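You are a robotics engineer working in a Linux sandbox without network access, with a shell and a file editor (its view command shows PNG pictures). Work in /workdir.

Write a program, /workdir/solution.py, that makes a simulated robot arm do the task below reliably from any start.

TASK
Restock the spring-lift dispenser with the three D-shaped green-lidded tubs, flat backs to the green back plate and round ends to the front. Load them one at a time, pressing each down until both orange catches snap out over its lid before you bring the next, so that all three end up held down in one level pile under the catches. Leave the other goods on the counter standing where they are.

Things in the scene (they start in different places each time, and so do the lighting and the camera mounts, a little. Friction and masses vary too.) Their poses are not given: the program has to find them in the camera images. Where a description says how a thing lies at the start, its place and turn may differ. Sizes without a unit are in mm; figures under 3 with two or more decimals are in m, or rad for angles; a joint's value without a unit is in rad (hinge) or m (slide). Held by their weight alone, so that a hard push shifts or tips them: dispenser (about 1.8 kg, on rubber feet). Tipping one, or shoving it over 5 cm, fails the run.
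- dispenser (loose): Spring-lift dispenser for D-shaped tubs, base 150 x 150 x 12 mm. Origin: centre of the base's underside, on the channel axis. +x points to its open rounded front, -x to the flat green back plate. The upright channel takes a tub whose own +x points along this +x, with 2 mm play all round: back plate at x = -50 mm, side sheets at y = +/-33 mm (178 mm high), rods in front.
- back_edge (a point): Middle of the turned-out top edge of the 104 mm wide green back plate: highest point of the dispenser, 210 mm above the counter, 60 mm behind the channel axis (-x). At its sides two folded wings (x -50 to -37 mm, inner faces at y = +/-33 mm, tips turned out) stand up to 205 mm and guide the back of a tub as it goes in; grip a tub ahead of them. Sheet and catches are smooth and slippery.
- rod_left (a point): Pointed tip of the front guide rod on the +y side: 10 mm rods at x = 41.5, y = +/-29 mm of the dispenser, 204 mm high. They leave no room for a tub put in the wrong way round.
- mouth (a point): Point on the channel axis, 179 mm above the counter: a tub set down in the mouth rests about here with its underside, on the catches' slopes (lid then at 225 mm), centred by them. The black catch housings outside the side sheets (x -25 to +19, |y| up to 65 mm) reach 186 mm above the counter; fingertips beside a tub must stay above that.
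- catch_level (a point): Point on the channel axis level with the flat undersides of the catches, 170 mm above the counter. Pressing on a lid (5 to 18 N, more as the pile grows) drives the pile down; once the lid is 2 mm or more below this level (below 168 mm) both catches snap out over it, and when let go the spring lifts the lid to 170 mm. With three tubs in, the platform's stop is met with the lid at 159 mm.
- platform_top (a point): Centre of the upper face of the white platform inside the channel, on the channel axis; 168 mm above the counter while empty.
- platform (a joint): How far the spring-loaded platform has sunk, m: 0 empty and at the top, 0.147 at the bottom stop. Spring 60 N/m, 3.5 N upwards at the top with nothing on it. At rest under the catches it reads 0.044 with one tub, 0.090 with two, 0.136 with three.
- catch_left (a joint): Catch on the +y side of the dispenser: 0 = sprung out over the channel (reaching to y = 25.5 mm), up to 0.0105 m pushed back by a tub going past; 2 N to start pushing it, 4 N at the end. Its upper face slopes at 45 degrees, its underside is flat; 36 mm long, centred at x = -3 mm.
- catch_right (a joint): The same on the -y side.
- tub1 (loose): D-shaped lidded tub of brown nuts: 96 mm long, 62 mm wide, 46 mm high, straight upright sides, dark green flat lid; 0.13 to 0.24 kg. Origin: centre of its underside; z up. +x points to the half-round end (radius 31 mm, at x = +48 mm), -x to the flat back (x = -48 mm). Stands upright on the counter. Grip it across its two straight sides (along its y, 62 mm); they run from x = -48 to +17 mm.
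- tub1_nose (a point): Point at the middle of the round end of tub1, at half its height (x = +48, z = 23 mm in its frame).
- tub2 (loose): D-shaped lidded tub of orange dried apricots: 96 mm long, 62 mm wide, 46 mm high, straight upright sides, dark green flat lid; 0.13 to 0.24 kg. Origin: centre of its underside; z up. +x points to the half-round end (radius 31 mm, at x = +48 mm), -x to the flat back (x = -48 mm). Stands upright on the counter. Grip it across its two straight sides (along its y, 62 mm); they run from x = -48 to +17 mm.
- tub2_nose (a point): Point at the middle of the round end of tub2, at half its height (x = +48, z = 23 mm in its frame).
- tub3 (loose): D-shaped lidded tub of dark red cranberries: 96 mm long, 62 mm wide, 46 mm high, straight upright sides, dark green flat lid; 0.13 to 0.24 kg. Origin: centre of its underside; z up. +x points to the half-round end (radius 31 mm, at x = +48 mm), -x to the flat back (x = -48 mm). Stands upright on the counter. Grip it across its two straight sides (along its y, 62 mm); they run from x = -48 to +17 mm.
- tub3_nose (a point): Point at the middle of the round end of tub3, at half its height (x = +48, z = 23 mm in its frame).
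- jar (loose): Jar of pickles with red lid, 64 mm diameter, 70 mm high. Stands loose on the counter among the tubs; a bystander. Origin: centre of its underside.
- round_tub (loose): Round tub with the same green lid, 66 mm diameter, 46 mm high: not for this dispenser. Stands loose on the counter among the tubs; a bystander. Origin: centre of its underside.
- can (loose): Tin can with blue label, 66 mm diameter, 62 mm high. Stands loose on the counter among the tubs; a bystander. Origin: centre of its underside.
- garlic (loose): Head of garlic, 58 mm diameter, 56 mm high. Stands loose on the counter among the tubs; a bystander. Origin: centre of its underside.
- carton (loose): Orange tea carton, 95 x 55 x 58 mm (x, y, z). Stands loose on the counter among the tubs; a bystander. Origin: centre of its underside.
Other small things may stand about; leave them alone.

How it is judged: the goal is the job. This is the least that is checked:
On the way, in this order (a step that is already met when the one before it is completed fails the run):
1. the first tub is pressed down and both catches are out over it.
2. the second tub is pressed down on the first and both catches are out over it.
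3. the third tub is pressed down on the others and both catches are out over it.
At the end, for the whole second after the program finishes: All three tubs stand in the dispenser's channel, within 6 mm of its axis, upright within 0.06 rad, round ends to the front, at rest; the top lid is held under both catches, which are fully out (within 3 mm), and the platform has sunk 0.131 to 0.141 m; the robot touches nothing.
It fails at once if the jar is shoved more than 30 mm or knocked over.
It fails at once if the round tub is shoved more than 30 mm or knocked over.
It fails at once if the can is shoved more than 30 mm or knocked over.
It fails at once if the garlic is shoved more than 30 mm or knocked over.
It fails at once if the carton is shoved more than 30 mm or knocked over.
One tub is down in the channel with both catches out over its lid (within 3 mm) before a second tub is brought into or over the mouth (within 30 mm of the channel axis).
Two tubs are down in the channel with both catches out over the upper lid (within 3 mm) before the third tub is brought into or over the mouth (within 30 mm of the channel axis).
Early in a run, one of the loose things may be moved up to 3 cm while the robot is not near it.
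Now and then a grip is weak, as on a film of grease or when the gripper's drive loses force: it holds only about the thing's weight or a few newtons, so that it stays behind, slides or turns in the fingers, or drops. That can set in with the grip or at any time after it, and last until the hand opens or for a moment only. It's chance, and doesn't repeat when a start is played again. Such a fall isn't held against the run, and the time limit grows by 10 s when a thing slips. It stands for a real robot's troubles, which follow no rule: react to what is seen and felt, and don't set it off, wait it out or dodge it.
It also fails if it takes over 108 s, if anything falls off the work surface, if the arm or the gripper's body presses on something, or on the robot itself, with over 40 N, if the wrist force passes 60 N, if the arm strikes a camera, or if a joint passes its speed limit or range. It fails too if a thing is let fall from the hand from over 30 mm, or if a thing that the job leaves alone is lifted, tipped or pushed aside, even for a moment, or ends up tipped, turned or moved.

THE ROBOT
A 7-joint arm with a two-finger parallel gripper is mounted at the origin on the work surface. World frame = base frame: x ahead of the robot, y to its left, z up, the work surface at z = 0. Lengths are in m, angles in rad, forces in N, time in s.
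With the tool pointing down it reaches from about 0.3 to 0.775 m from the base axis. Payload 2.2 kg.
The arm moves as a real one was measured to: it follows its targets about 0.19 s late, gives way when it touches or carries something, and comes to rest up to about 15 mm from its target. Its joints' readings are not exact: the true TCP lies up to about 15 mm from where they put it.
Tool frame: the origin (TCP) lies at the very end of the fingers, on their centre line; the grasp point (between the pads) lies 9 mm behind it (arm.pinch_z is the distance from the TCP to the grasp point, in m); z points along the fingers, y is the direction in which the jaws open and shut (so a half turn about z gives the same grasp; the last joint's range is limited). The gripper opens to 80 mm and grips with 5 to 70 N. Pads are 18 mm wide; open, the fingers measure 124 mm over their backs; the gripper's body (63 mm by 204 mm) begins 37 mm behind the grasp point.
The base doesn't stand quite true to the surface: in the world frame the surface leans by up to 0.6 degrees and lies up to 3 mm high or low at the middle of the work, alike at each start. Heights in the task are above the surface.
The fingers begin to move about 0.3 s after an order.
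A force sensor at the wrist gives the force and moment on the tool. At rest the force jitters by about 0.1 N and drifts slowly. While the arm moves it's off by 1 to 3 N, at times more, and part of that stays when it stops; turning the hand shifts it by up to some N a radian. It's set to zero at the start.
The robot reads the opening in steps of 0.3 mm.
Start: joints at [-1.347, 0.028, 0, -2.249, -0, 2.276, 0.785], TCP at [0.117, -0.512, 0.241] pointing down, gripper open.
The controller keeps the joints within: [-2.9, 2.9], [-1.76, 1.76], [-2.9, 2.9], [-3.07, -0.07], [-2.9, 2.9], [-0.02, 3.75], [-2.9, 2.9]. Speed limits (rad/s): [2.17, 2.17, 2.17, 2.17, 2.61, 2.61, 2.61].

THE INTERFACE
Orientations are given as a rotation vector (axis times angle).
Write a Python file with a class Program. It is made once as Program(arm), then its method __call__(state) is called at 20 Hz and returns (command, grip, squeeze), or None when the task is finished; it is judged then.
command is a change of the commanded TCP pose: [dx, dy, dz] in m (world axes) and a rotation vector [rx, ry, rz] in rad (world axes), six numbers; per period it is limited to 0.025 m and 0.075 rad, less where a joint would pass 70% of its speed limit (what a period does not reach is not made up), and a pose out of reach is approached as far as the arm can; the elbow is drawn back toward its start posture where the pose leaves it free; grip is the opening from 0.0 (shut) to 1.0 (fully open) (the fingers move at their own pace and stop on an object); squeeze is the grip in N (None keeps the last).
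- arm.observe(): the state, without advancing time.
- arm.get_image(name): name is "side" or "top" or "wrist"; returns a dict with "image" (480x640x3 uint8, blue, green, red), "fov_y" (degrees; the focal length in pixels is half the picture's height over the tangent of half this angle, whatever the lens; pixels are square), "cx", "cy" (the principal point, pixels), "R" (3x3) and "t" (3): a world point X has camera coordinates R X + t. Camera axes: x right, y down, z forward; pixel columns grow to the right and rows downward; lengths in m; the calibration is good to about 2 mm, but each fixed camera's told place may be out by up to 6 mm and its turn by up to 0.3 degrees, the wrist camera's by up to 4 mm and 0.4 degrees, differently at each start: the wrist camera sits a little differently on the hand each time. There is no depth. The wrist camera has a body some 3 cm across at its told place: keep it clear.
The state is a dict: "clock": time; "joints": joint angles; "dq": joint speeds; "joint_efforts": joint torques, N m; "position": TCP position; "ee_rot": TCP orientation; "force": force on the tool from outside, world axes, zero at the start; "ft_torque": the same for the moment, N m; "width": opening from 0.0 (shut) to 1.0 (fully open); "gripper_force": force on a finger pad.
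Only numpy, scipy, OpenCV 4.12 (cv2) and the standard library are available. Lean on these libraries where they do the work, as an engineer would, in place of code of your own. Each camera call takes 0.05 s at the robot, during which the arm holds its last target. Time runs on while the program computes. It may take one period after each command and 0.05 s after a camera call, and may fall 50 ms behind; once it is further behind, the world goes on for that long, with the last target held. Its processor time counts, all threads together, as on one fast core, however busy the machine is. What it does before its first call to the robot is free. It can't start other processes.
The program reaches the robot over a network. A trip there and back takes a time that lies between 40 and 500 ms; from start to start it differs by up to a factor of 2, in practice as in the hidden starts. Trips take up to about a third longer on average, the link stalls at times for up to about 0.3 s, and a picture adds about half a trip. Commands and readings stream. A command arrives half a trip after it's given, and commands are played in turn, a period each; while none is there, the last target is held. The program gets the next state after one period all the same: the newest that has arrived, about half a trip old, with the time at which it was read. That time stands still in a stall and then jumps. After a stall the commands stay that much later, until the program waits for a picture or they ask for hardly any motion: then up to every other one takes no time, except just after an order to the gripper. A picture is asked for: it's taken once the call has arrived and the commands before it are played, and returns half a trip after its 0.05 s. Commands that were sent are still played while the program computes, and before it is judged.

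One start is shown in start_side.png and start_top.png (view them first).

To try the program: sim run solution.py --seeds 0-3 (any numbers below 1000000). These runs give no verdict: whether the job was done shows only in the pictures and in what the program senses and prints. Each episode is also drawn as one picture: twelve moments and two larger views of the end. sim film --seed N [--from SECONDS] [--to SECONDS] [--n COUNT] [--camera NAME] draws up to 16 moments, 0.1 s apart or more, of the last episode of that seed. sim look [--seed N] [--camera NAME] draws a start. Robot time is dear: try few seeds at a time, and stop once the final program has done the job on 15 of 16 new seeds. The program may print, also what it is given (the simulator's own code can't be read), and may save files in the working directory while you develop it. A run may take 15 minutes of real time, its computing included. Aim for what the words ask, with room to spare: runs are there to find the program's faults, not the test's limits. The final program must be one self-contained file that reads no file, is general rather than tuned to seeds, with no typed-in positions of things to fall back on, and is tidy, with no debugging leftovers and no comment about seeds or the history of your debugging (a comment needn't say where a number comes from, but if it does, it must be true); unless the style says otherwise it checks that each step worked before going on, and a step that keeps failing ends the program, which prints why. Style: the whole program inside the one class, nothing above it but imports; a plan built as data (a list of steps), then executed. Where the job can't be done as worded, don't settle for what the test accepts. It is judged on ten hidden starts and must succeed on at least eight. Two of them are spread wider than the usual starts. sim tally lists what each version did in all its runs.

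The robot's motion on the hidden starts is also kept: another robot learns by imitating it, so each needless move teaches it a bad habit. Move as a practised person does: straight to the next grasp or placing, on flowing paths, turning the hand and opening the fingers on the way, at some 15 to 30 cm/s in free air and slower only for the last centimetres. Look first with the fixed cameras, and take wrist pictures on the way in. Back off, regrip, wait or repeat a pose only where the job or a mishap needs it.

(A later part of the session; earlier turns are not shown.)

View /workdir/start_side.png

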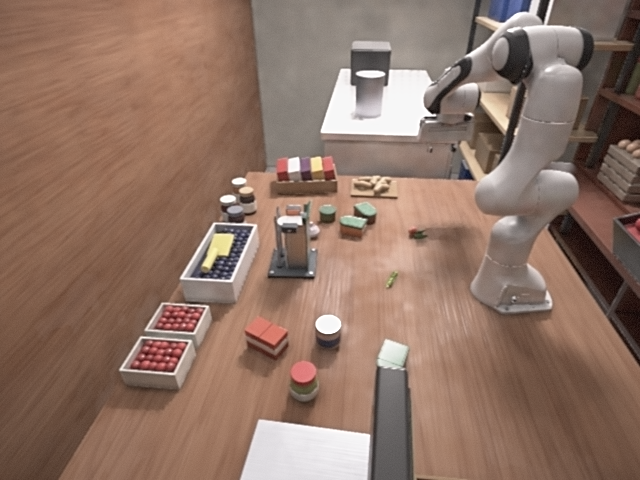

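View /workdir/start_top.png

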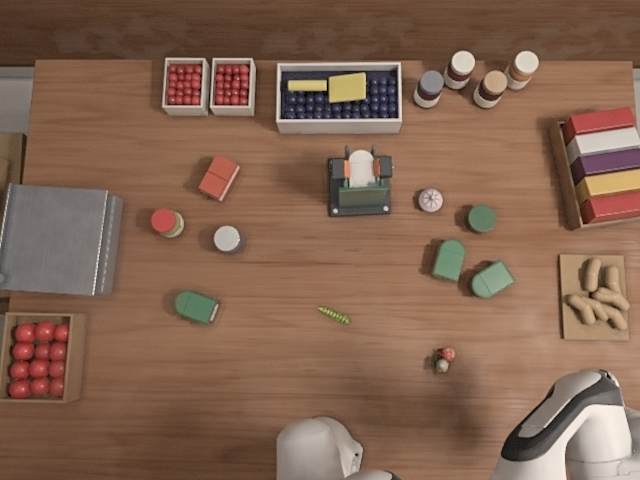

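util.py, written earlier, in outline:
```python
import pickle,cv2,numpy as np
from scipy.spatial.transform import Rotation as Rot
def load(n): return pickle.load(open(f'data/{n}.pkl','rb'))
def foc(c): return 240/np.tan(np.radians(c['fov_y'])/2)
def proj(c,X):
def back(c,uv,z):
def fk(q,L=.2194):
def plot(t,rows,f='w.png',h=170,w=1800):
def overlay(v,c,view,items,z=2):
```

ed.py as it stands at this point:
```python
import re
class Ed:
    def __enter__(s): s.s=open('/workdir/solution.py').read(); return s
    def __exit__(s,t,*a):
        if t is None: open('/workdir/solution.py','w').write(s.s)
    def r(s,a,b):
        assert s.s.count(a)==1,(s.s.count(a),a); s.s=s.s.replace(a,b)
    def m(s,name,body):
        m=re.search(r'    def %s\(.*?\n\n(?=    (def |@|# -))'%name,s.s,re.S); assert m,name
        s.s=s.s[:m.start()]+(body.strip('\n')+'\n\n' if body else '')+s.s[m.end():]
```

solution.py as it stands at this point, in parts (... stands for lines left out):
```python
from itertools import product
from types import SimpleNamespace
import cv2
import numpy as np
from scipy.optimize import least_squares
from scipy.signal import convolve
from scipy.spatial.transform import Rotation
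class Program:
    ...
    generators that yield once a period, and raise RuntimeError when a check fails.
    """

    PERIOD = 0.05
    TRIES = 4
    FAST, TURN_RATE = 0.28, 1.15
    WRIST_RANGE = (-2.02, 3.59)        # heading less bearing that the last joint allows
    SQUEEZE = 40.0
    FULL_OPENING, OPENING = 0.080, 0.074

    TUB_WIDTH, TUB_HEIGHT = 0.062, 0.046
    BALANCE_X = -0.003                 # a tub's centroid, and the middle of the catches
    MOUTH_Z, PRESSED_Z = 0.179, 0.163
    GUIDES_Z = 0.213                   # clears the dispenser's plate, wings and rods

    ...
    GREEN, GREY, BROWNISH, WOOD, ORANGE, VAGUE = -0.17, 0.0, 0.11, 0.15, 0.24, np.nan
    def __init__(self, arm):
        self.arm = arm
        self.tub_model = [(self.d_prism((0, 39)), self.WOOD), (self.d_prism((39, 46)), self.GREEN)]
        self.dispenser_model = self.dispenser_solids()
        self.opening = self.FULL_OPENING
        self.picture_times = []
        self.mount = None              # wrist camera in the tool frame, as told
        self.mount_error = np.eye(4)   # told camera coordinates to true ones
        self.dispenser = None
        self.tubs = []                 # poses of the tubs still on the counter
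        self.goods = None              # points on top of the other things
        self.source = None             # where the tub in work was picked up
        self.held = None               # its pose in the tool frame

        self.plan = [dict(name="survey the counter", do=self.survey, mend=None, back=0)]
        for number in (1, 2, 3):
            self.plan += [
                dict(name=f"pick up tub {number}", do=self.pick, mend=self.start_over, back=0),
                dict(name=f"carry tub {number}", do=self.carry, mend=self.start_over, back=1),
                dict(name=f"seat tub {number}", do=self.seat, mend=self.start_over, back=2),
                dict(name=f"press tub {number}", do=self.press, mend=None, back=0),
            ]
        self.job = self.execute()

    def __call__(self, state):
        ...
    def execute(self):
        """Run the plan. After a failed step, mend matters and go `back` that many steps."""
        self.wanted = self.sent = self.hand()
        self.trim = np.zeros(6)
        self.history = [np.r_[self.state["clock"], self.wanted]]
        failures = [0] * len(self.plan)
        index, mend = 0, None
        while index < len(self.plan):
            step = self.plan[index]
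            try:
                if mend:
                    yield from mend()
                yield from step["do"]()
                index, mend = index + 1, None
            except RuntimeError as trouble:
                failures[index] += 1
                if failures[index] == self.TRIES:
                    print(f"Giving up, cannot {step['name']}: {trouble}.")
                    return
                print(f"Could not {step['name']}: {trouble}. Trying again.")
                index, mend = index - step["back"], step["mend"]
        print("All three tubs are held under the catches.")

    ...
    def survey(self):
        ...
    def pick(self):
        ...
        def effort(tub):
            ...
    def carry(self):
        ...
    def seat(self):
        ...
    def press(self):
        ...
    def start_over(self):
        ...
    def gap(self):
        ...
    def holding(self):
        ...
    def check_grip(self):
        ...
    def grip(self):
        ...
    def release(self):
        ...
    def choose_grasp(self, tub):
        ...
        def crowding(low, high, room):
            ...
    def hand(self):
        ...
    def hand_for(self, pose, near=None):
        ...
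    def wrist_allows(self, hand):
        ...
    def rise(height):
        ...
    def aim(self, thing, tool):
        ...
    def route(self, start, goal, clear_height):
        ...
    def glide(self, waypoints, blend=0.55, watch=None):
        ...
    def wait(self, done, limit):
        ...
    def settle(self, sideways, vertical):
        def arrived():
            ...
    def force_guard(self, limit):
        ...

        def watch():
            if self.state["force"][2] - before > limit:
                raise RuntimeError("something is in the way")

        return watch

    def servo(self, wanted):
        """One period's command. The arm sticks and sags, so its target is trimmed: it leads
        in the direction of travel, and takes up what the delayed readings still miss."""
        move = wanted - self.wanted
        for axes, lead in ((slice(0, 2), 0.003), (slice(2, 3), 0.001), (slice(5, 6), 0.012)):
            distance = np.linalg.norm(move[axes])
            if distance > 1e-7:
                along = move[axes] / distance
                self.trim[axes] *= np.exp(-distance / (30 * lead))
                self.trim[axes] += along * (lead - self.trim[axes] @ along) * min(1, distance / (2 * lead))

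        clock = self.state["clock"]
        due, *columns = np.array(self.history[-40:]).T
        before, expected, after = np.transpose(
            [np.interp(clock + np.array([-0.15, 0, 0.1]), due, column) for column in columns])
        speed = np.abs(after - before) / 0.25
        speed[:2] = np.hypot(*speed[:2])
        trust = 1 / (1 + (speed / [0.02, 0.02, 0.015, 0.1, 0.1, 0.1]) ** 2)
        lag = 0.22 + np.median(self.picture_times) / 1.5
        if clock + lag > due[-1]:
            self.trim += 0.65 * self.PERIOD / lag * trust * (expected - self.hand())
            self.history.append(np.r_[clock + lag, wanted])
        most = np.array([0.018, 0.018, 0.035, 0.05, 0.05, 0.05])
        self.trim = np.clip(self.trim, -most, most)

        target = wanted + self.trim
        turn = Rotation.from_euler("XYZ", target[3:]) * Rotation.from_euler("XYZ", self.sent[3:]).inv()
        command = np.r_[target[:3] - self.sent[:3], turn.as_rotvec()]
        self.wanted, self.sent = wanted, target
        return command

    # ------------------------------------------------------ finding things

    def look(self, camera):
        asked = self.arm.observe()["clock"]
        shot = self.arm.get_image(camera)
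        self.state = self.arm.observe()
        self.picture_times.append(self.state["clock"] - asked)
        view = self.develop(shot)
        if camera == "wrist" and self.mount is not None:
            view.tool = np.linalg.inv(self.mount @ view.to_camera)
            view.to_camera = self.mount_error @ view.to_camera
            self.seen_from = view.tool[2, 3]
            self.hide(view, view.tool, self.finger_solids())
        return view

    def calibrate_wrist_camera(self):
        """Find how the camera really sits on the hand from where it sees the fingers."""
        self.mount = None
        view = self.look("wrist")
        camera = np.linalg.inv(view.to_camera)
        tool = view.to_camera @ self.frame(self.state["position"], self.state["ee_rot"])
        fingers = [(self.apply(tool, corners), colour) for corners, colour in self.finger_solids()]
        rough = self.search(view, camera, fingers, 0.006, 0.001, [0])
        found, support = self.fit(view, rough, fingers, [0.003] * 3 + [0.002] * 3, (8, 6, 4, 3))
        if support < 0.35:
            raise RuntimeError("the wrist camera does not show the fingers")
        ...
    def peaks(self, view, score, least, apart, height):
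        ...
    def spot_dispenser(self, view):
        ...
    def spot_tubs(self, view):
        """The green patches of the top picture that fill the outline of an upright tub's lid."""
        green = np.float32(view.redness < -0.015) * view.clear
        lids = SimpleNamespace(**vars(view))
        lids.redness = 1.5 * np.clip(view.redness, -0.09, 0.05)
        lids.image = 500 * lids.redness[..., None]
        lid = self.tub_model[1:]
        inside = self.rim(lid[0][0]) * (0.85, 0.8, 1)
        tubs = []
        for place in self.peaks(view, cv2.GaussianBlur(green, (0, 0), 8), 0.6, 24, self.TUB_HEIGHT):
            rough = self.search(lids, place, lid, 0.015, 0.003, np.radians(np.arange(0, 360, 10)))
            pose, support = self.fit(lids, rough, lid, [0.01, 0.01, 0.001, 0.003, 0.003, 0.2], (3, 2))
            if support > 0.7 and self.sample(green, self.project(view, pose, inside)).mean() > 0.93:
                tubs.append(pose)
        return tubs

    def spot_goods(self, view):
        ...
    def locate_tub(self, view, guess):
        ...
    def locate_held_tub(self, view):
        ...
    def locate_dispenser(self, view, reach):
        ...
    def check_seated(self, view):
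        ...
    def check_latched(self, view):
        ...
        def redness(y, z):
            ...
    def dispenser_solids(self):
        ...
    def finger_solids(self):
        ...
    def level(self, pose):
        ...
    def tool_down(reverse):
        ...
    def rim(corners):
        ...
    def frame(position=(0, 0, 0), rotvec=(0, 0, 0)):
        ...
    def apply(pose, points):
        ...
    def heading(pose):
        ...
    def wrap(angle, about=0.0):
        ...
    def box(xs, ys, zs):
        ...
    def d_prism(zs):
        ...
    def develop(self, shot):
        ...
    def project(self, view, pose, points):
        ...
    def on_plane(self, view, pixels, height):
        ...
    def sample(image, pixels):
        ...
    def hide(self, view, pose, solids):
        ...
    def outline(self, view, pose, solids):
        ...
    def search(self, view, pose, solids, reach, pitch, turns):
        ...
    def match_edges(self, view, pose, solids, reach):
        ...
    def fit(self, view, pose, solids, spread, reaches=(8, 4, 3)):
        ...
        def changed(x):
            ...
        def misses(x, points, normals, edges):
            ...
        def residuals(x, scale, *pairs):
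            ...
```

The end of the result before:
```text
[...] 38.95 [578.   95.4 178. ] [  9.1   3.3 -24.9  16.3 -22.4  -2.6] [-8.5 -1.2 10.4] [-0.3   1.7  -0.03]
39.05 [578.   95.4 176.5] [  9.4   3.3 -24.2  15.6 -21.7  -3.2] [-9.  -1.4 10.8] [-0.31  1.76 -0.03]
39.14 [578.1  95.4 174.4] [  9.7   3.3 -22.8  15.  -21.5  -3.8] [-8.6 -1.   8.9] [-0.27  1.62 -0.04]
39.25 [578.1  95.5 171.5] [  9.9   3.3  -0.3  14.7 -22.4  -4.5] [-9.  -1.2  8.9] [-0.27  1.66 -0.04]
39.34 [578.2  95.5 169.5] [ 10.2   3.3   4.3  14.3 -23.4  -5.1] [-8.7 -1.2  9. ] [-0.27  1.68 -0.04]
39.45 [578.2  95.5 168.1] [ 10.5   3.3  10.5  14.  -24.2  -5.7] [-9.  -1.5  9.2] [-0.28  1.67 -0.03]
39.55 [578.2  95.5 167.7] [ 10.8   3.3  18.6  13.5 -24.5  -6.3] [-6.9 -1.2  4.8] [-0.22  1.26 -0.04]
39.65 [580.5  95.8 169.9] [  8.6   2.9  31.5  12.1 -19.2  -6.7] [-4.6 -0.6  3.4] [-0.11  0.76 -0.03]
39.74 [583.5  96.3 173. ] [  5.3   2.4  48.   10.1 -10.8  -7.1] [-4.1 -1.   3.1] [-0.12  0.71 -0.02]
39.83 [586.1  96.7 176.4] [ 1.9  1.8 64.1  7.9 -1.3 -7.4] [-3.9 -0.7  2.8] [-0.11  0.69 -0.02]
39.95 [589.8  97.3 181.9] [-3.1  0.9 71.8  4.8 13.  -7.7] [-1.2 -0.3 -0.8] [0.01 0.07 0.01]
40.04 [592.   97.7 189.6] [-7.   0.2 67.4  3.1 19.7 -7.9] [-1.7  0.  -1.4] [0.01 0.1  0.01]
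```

```bash
cd /workdir; cp data/r0.pkl data/id0.pkl; cat > id.py <<'E'
from util import *
from scipy.optimize import least_squares
import sys
def prep(name,kn):
    L,I=load(name);t=np.array([l['clock'] for l in L]);M=np.array([l['joints'] for l in L]);F=np.array([l['force'] for l in L])
    q0=M[0].copy();q=q0.copy();Q=[]
    for l in L:
        if 'cmd' in l: pt,Rt=l['cmd'],Rot.from_rotvec(l['cR'])
        else: h=l.get('sent',l['wanted']+l['trim']);pt,Rt=h[:3],Rot.from_euler('XYZ',h[3:])*Rot.from_euler('x',np.pi)
        for i in range(3):
            p,R,J=fk(q,.2192);Ji=np.linalg.pinv(J);q=q+Ji@np.r_[pt-p,(Rt*Rot.from_matrix(R).inv()).as_rotvec()]+(i==0)*kn*(np.eye(7)-Ji@J)@(q0-q)
        Q.append(q)
    ph=np.array([l.get('ph','') for l in L]);W=np.zeros((len(L),6))
    for i,l in enumerate(L):
        if ph[i].startswith('press'):
            if not ph[i-1].startswith('press'): F0=F[i:i+10].mean(0)
            W[i,:3]=F[i]-F0
        elif l['gripper_force']>25 and l['position'][2]>.04: W[i,2]=-1.8
    return t,np.array(Q),M,W
best=[]
for kn in (.005,.01,.015,.02,.025,.03,.04,.05):
    t,Q,M,W=prep('id0',kn);e=np.std(np.interp(t-.44,t,Q[:,2]-Q[:,0])-M[:,2]+M[:,0]);print(kn,e);best.append((e,kn))
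kn=min(best)[1]
dt=.05;D=[]
for n in ('id0','f0'):
    t,Q,M,W=prep(n,kn);tt=np.arange(1,t[-1],dt);ip=lambda A,t=t,tt=tt:np.array([np.interp(tt,t,a) for a in A.T]).T
    t2=t.copy()
    if n=='f0':
        for i in np.nonzero(np.diff(t)>.25)[0]: t2[i]=t[i+1]-.05
    for i in range(len(t)-2,-1,-1): t2[i]=min(t2[i],t2[i+1]-.03)
    gaps=np.nonzero(np.diff(t2)>.15)[0];t2=np.insert(t2,gaps+1,t2[gaps+1]-.05);Q=np.insert(Q,gaps+1,Q[gaps],axis=0)
    Mi=ip(M);J=np.array([fk(q)[2] for q in Mi]);v=np.linalg.norm(np.einsum('tij,tj->ti',J[:,:3],np.gradient(Mi,axis=0)/dt),axis=1)
    ok=np.abs(tt[:,None]-t).min(1)<.04
    D.append((t2,Q,tt,Mi,J,np.einsum('tij,ti->tj',J,ip(W)),ok/(1+v/.04)))
x0=np.log([40,30,50,25,35,25,10, 400,15, 1,1,1,1,1,1,.5, 1,1,.27,1])
def sim(X):
    P=np.exp(X);out=[];B=len(P)
    for t,Q,tt,M,J,T,w in D:
        Qd=np.array([[np.interp(tt-p[18],t,a) for a in Q.T] for p in P]);q=np.tile(M[0],(B,1));v=0*q;E=[]
        for k in range(len(tt)):
            A=J[k,:3].T@J[k,:3];C=J[k,3:].T@J[k,3:]
            K=P[:,:7,None]*np.eye(7)+P[:,7,None,None]*A+P[:,8,None,None]*C
            Mm=P[:,19,None,None]*(4*A+.1*np.eye(7))/dt
            H=P[:,16,None,None]*np.diag([4,6,5,5,3,2,1.])+P[:,17,None,None]*(37*A+2*C)+K*dt+Mm
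            b=np.einsum('bij,bj->bi',K,Qd[:,:,k]-q)+T[k]+np.einsum('bij,bj->bi',Mm,v)
            for it in range(6):
                for j in range(7):
                    r=b[:,j]-(H[:,j]*v).sum(1)+H[:,j,j]*v[:,j];v[:,j]=np.sign(r)*np.maximum(abs(r)-P[:,9+j],0)/H[:,j,j]
            q=q+v*dt;E.append(np.c_[(q-M[k])@J[k].T*[1e3,1e3,1e3,200,200,200],(q-M[k])[:,2]*30]*w[k])
        out.append(np.array(E).transpose(1,0,2).reshape(B,-1))
    return np.c_[np.hstack(out),(X-x0)*3]
def jac(x): R=sim(np.vstack([x,x+.02*np.eye(len(x))]));return ((R[1:]-R[0])/.02).T
s=least_squares(lambda x:sim(x[None])[0],x0,jac,loss='soft_l1',max_nfev=25)
print(np.exp(s.x).round(2));print(s.fun[:-20].reshape(-1,7).std(0))
z=s.x.copy();z[9:16]=-9;print(sim(z[None])[0][:-20].reshape(-1,7).std(0));np.save('id.npy',np.exp(s.x))
E
OMP_NUM_THREADS=1 python3 id.py
```

```text
0.005 0.38577441128634016
0.01 0.39715435584744047
0.015 0.41356132299747395
0.02 0.42651992174970527
0.025 0.4361710091530152
0.03 0.44345615994771304
0.04 0.4535619166204116
0.05 0.4601375731674425
[719.11 152.71 528.96 143.32  40.09 523.47  16.78  25.47   3.74   2.31   6.01   2.06   1.82   0.72  14.02   0.33   0.08   0.01   0.44   1.23]
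[ 8.8922  1.937  15.3941  3.5877  6.8632  4.1415  7.1343]
[ 9.1264  2.1779 17.9356  3.8429  7.608   4.6356  7.1397]
```

```bash
cd /workdir; sed -n '1,/^best=/p' id.py > id2.py; cat >> id2.py <<'E'
t,Q,M,W=prep('id0',.02)
plot(t,[(f'j{j+1}',[Q[:,j],M[:,j]]) for j in range(7)],h=130)
E
python3 id2.py
```

View /workdir/w.png

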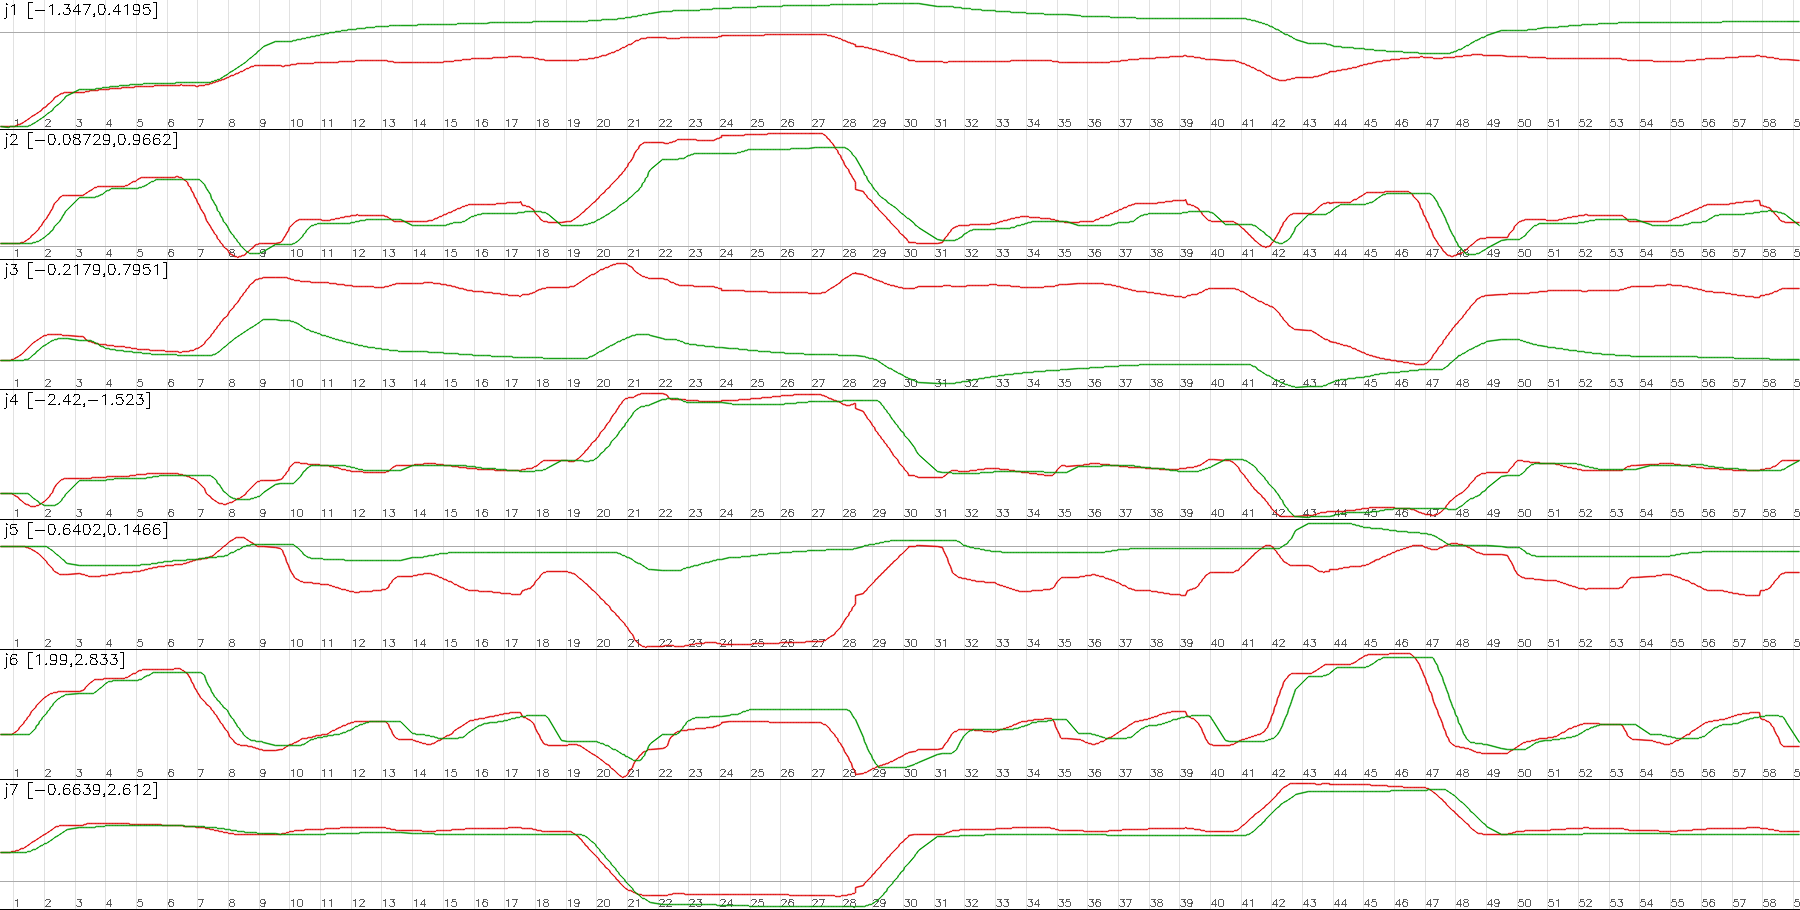

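```bash
cd /workdir; sed -i 's/@(q0-q)/@((q0-q)*np.eye(7)[2])/; s/for kn in (.005.*/for kn in (.02,.03,.04,.05,.06,.08):/; s/for i in range(len(t)-2,-1,-1): t2\[i\]=.*/for i in range(1,len(t)): t2[i]=max(t2[i],t2[i-1]+.045)/' id.py; OMP_NUM_THREADS=1 python3 id.py
```

```text
0.02 0.13547405493780512
0.03 0.06398758809976564
0.04 0.039962626614533175
0.05 0.05280346562505857
0.06 0.07208924043912569
0.08 0.10334242416509666
[121.88  47.18 444.28  29.69 101.55  31.87  11.78 377.12  11.27   1.41   0.82   4.21   0.75   2.2    1.07   0.35   1.4    0.85   0.34   1.63]
[1.0362 1.0772 1.2363 0.2584 0.3506 2.7466 0.3019]
[2.159  1.8288 2.2134 1.4999 1.8502 3.2042 0.3598]
```

```bash
cd /workdir; python3 - <<'E'
from ed import Ed
with Ed() as e:
    e.m('servo','''
    def servo(self, wanted):
        """One period's command: the wanted hand, a trim that takes up what the delayed
        readings still miss, and a lead against joint friction and the expected load."""
        clock = self.state["clock"]
        due, *columns = np.array(self.history[-40:]).T
        before, expected, after = np.transpose(
            [np.interp(clock + np.array([-0.15, 0, 0.1]), due, column) for column in columns])
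        self.miss = expected - self.hand()
        speed = np.abs(after - before) / 0.25
        speed[:2] = np.hypot(*speed[:2])
        speed += speed[:3].max() * np.array([0.2, 0.2, 0.2, 1, 1, 1])
        trust = 1 / (1 + (speed / [0.02, 0.02, 0.02, 0.1, 0.1, 0.1]) ** 2)
        if self.guided:
            trust *= self.rise(1)
        lag = 0.22 + np.median(self.picture_times) / 1.5
        if clock + lag > due[-1]:
            self.trim += 0.55 * self.PERIOD / lag * trust * np.clip(self.miss, -0.015, 0.015)
            self.history.append(np.r_[clock + lag, wanted])
        most = np.array([0.012, 0.012, 0.03, 0.04, 0.04, 0.04])
        self.trim = np.clip(self.trim, -most, most) * np.exp(-np.linalg.norm((wanted - self.wanted)[:3]) / 0.15)

        target = wanted + self.trim
        sent = target + self.lead(target - self.target)
        turn = Rotation.from_euler("XYZ", sent[3:]) * Rotation.from_euler("XYZ", self.sent[3:]).inv()
        command = np.r_[sent[:3] - self.sent[:3], turn.as_rotvec()]
        share = 1 / max(1, np.linalg.norm(command[:3]) / 0.024, np.linalg.norm(command[3:]) / 0.073)
        self.wanted, self.target = wanted, target
        self.sent = self.sent + share * (sent - self.sent)
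        return share * command

    def lead(self, move):
        """How far ahead the soft arm must be commanded to make this move under its load."""
        jacobian = self.jacobian(self.joints)
        inverse = np.linalg.pinv(jacobian)
        elbow_return = -0.04 * self.joints[2] * (np.eye(7) - inverse @ jacobian)[2]
        step = inverse @ move + elbow_return
        self.joints = self.joints + step
        self.sliding += (np.sign(step) - self.sliding) * np.minimum(np.abs(step) / 0.003, 0.5)
        torque = 0.9 * self.sliding * self.JOINT_FRICTION - jacobian[2] * self.load
        stiffness = np.diag(self.JOINT_STIFFNESS) + jacobian.T @ np.diag(self.TOOL_STIFFNESS) @ jacobian
        return jacobian @ np.linalg.solve(stiffness, torque)

    def jacobian(self, joints):
        pose, axes, origins = np.eye(4), [], []
        for (length, twist, offset), angle in zip(self.LINKS, joints):
            pose = pose @ self.frame((length, 0, 0), (np.radians(twist), 0, 0))
            pose = pose @ self.frame((0, 0, offset), (0, 0, angle))
            axes.append(pose[:3, 2])
            origins.append(pose[:3, 3])
        return np.c_[np.cross(axes, pose[:3, 3] - origins), axes].T
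''')
    e.r('''    SQUEEZE = 40.0
''','''    LINKS = ((0, 0, 0.333), (0, -90, 0), (0, 90, 0.316), (0.0825, 90, 0),
             (-0.0825, -90, 0.384), (0, 90, 0), (0.088, 90, 0.2192))

    # The arm's give and friction, fitted to its recorded motion.
    JOINT_STIFFNESS = (122, 47, 444, 30, 102, 32, 12)
    TOOL_STIFFNESS = (377, 377, 377, 11, 11, 11)
    JOINT_FRICTION = (1.41, 0.82, 4.21, 0.75, 2.2, 1.07, 0.35)

    SQUEEZE = 40.0
''')
    e.r('''        self.wanted = self.sent = self.hand()
        self.trim = np.zeros(6)
''','''        self.wanted = self.target = self.sent = self.hand()
        self.joints = self.state["joints"]
''')
    e.r('''
        self.plan = [dict(name="survey''','''        self.trim = np.zeros(6)
        self.sliding = np.zeros(7)     # which way each joint last moved, -1 to 1
        self.load = 0.0                # upward force expected on the tool
        self.guided = False            # things steer the hand sideways: do not trim against them

        self.plan = [dict(name="survey''')
    e.r('''        view = self.develop(shot)
''','''        self.joints = self.state["joints"]
        view = self.develop(shot)
''')
    e.r('support > 0.7 and','support > 0.55 and')
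E
sed -i 's/trim=s.trim.copy(),/trim=s.trim.copy(),sent=s.sent.copy(),miss=getattr(s,"miss",np.zeros(6)),/' tail.txt
cat > off.py <<'E'
from util import *
from solution import Program
P=np.load('id.npy');L,I=load('id0')
for fs in (1,.75,1.25):
  p=Program(None);q=L[0]['joints'].copy();qd=q.copy();v=0*q
  def st(k): a,R,J=fk(q,.2192);return dict(clock=k*.05,joints=q,position=a,ee_rot=Rot.from_matrix(R).as_rotvec())
  p.state=st(0);p.wanted=p.target=p.sent=p.hand();p.joints=q;p.history=[np.r_[0,p.wanted]];p.picture_times=[.33];Q=[q]*7;E=[];dt=.05;pt,Rt,_=fk(q,.2192);Rt=Rot.from_matrix(Rt)
  for k,l in enumerate(L[:700]):
    p.state=st(k);c=p.servo(l['wanted']);pt=pt+c[:3];Rt=Rot.from_rotvec(c[3:])*Rt
    for i in range(3):
        a,R,J=fk(qd,.2192);Ji=np.linalg.pinv(J);qd=qd+Ji@np.r_[pt-a,(Rt*Rot.from_matrix(R).inv()).as_rotvec()]-(i==0)*.042*(np.eye(7)-Ji@J)[2]*qd[2]
    Q.append(qd);J=fk(q)[2];A=J[:3].T@J[:3];C=J[3:].T@J[3:];K=np.diag(P[:7])+P[7]*A+P[8]*C;Mm=P[19]*(4*A+.1*np.eye(7))/dt
    H=P[16]*np.diag([4,6,5,5,3,2,1.])+P[17]*(37*A+2*C)+K*dt+Mm;b=K@(Q[-7]-q)+Mm@v
    for it in range(6):
        for j in range(7): r=b[j]-H[j]@v+H[j,j]*v[j];v[j]=np.sign(r)*max(abs(r)-fs*P[9+j],0)/H[j,j]
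    q=q+v*dt;E.append(np.r_[p.miss,p.trim,l['wanted']])
  E=np.array(E)
  if fs==1: rows=[('z',[E[:,14]]),('tilt',np.clip(E[:,3:6],-.04,.04).T),('trim',E[:,6:9].T)]
  rows+=[(f'miss{fs}',np.clip(E[:,:3],-.006,.006).T)]
plot(np.arange(len(E))*.05,rows,h=140)
E
python3 off.py
```

View /workdir/w.png

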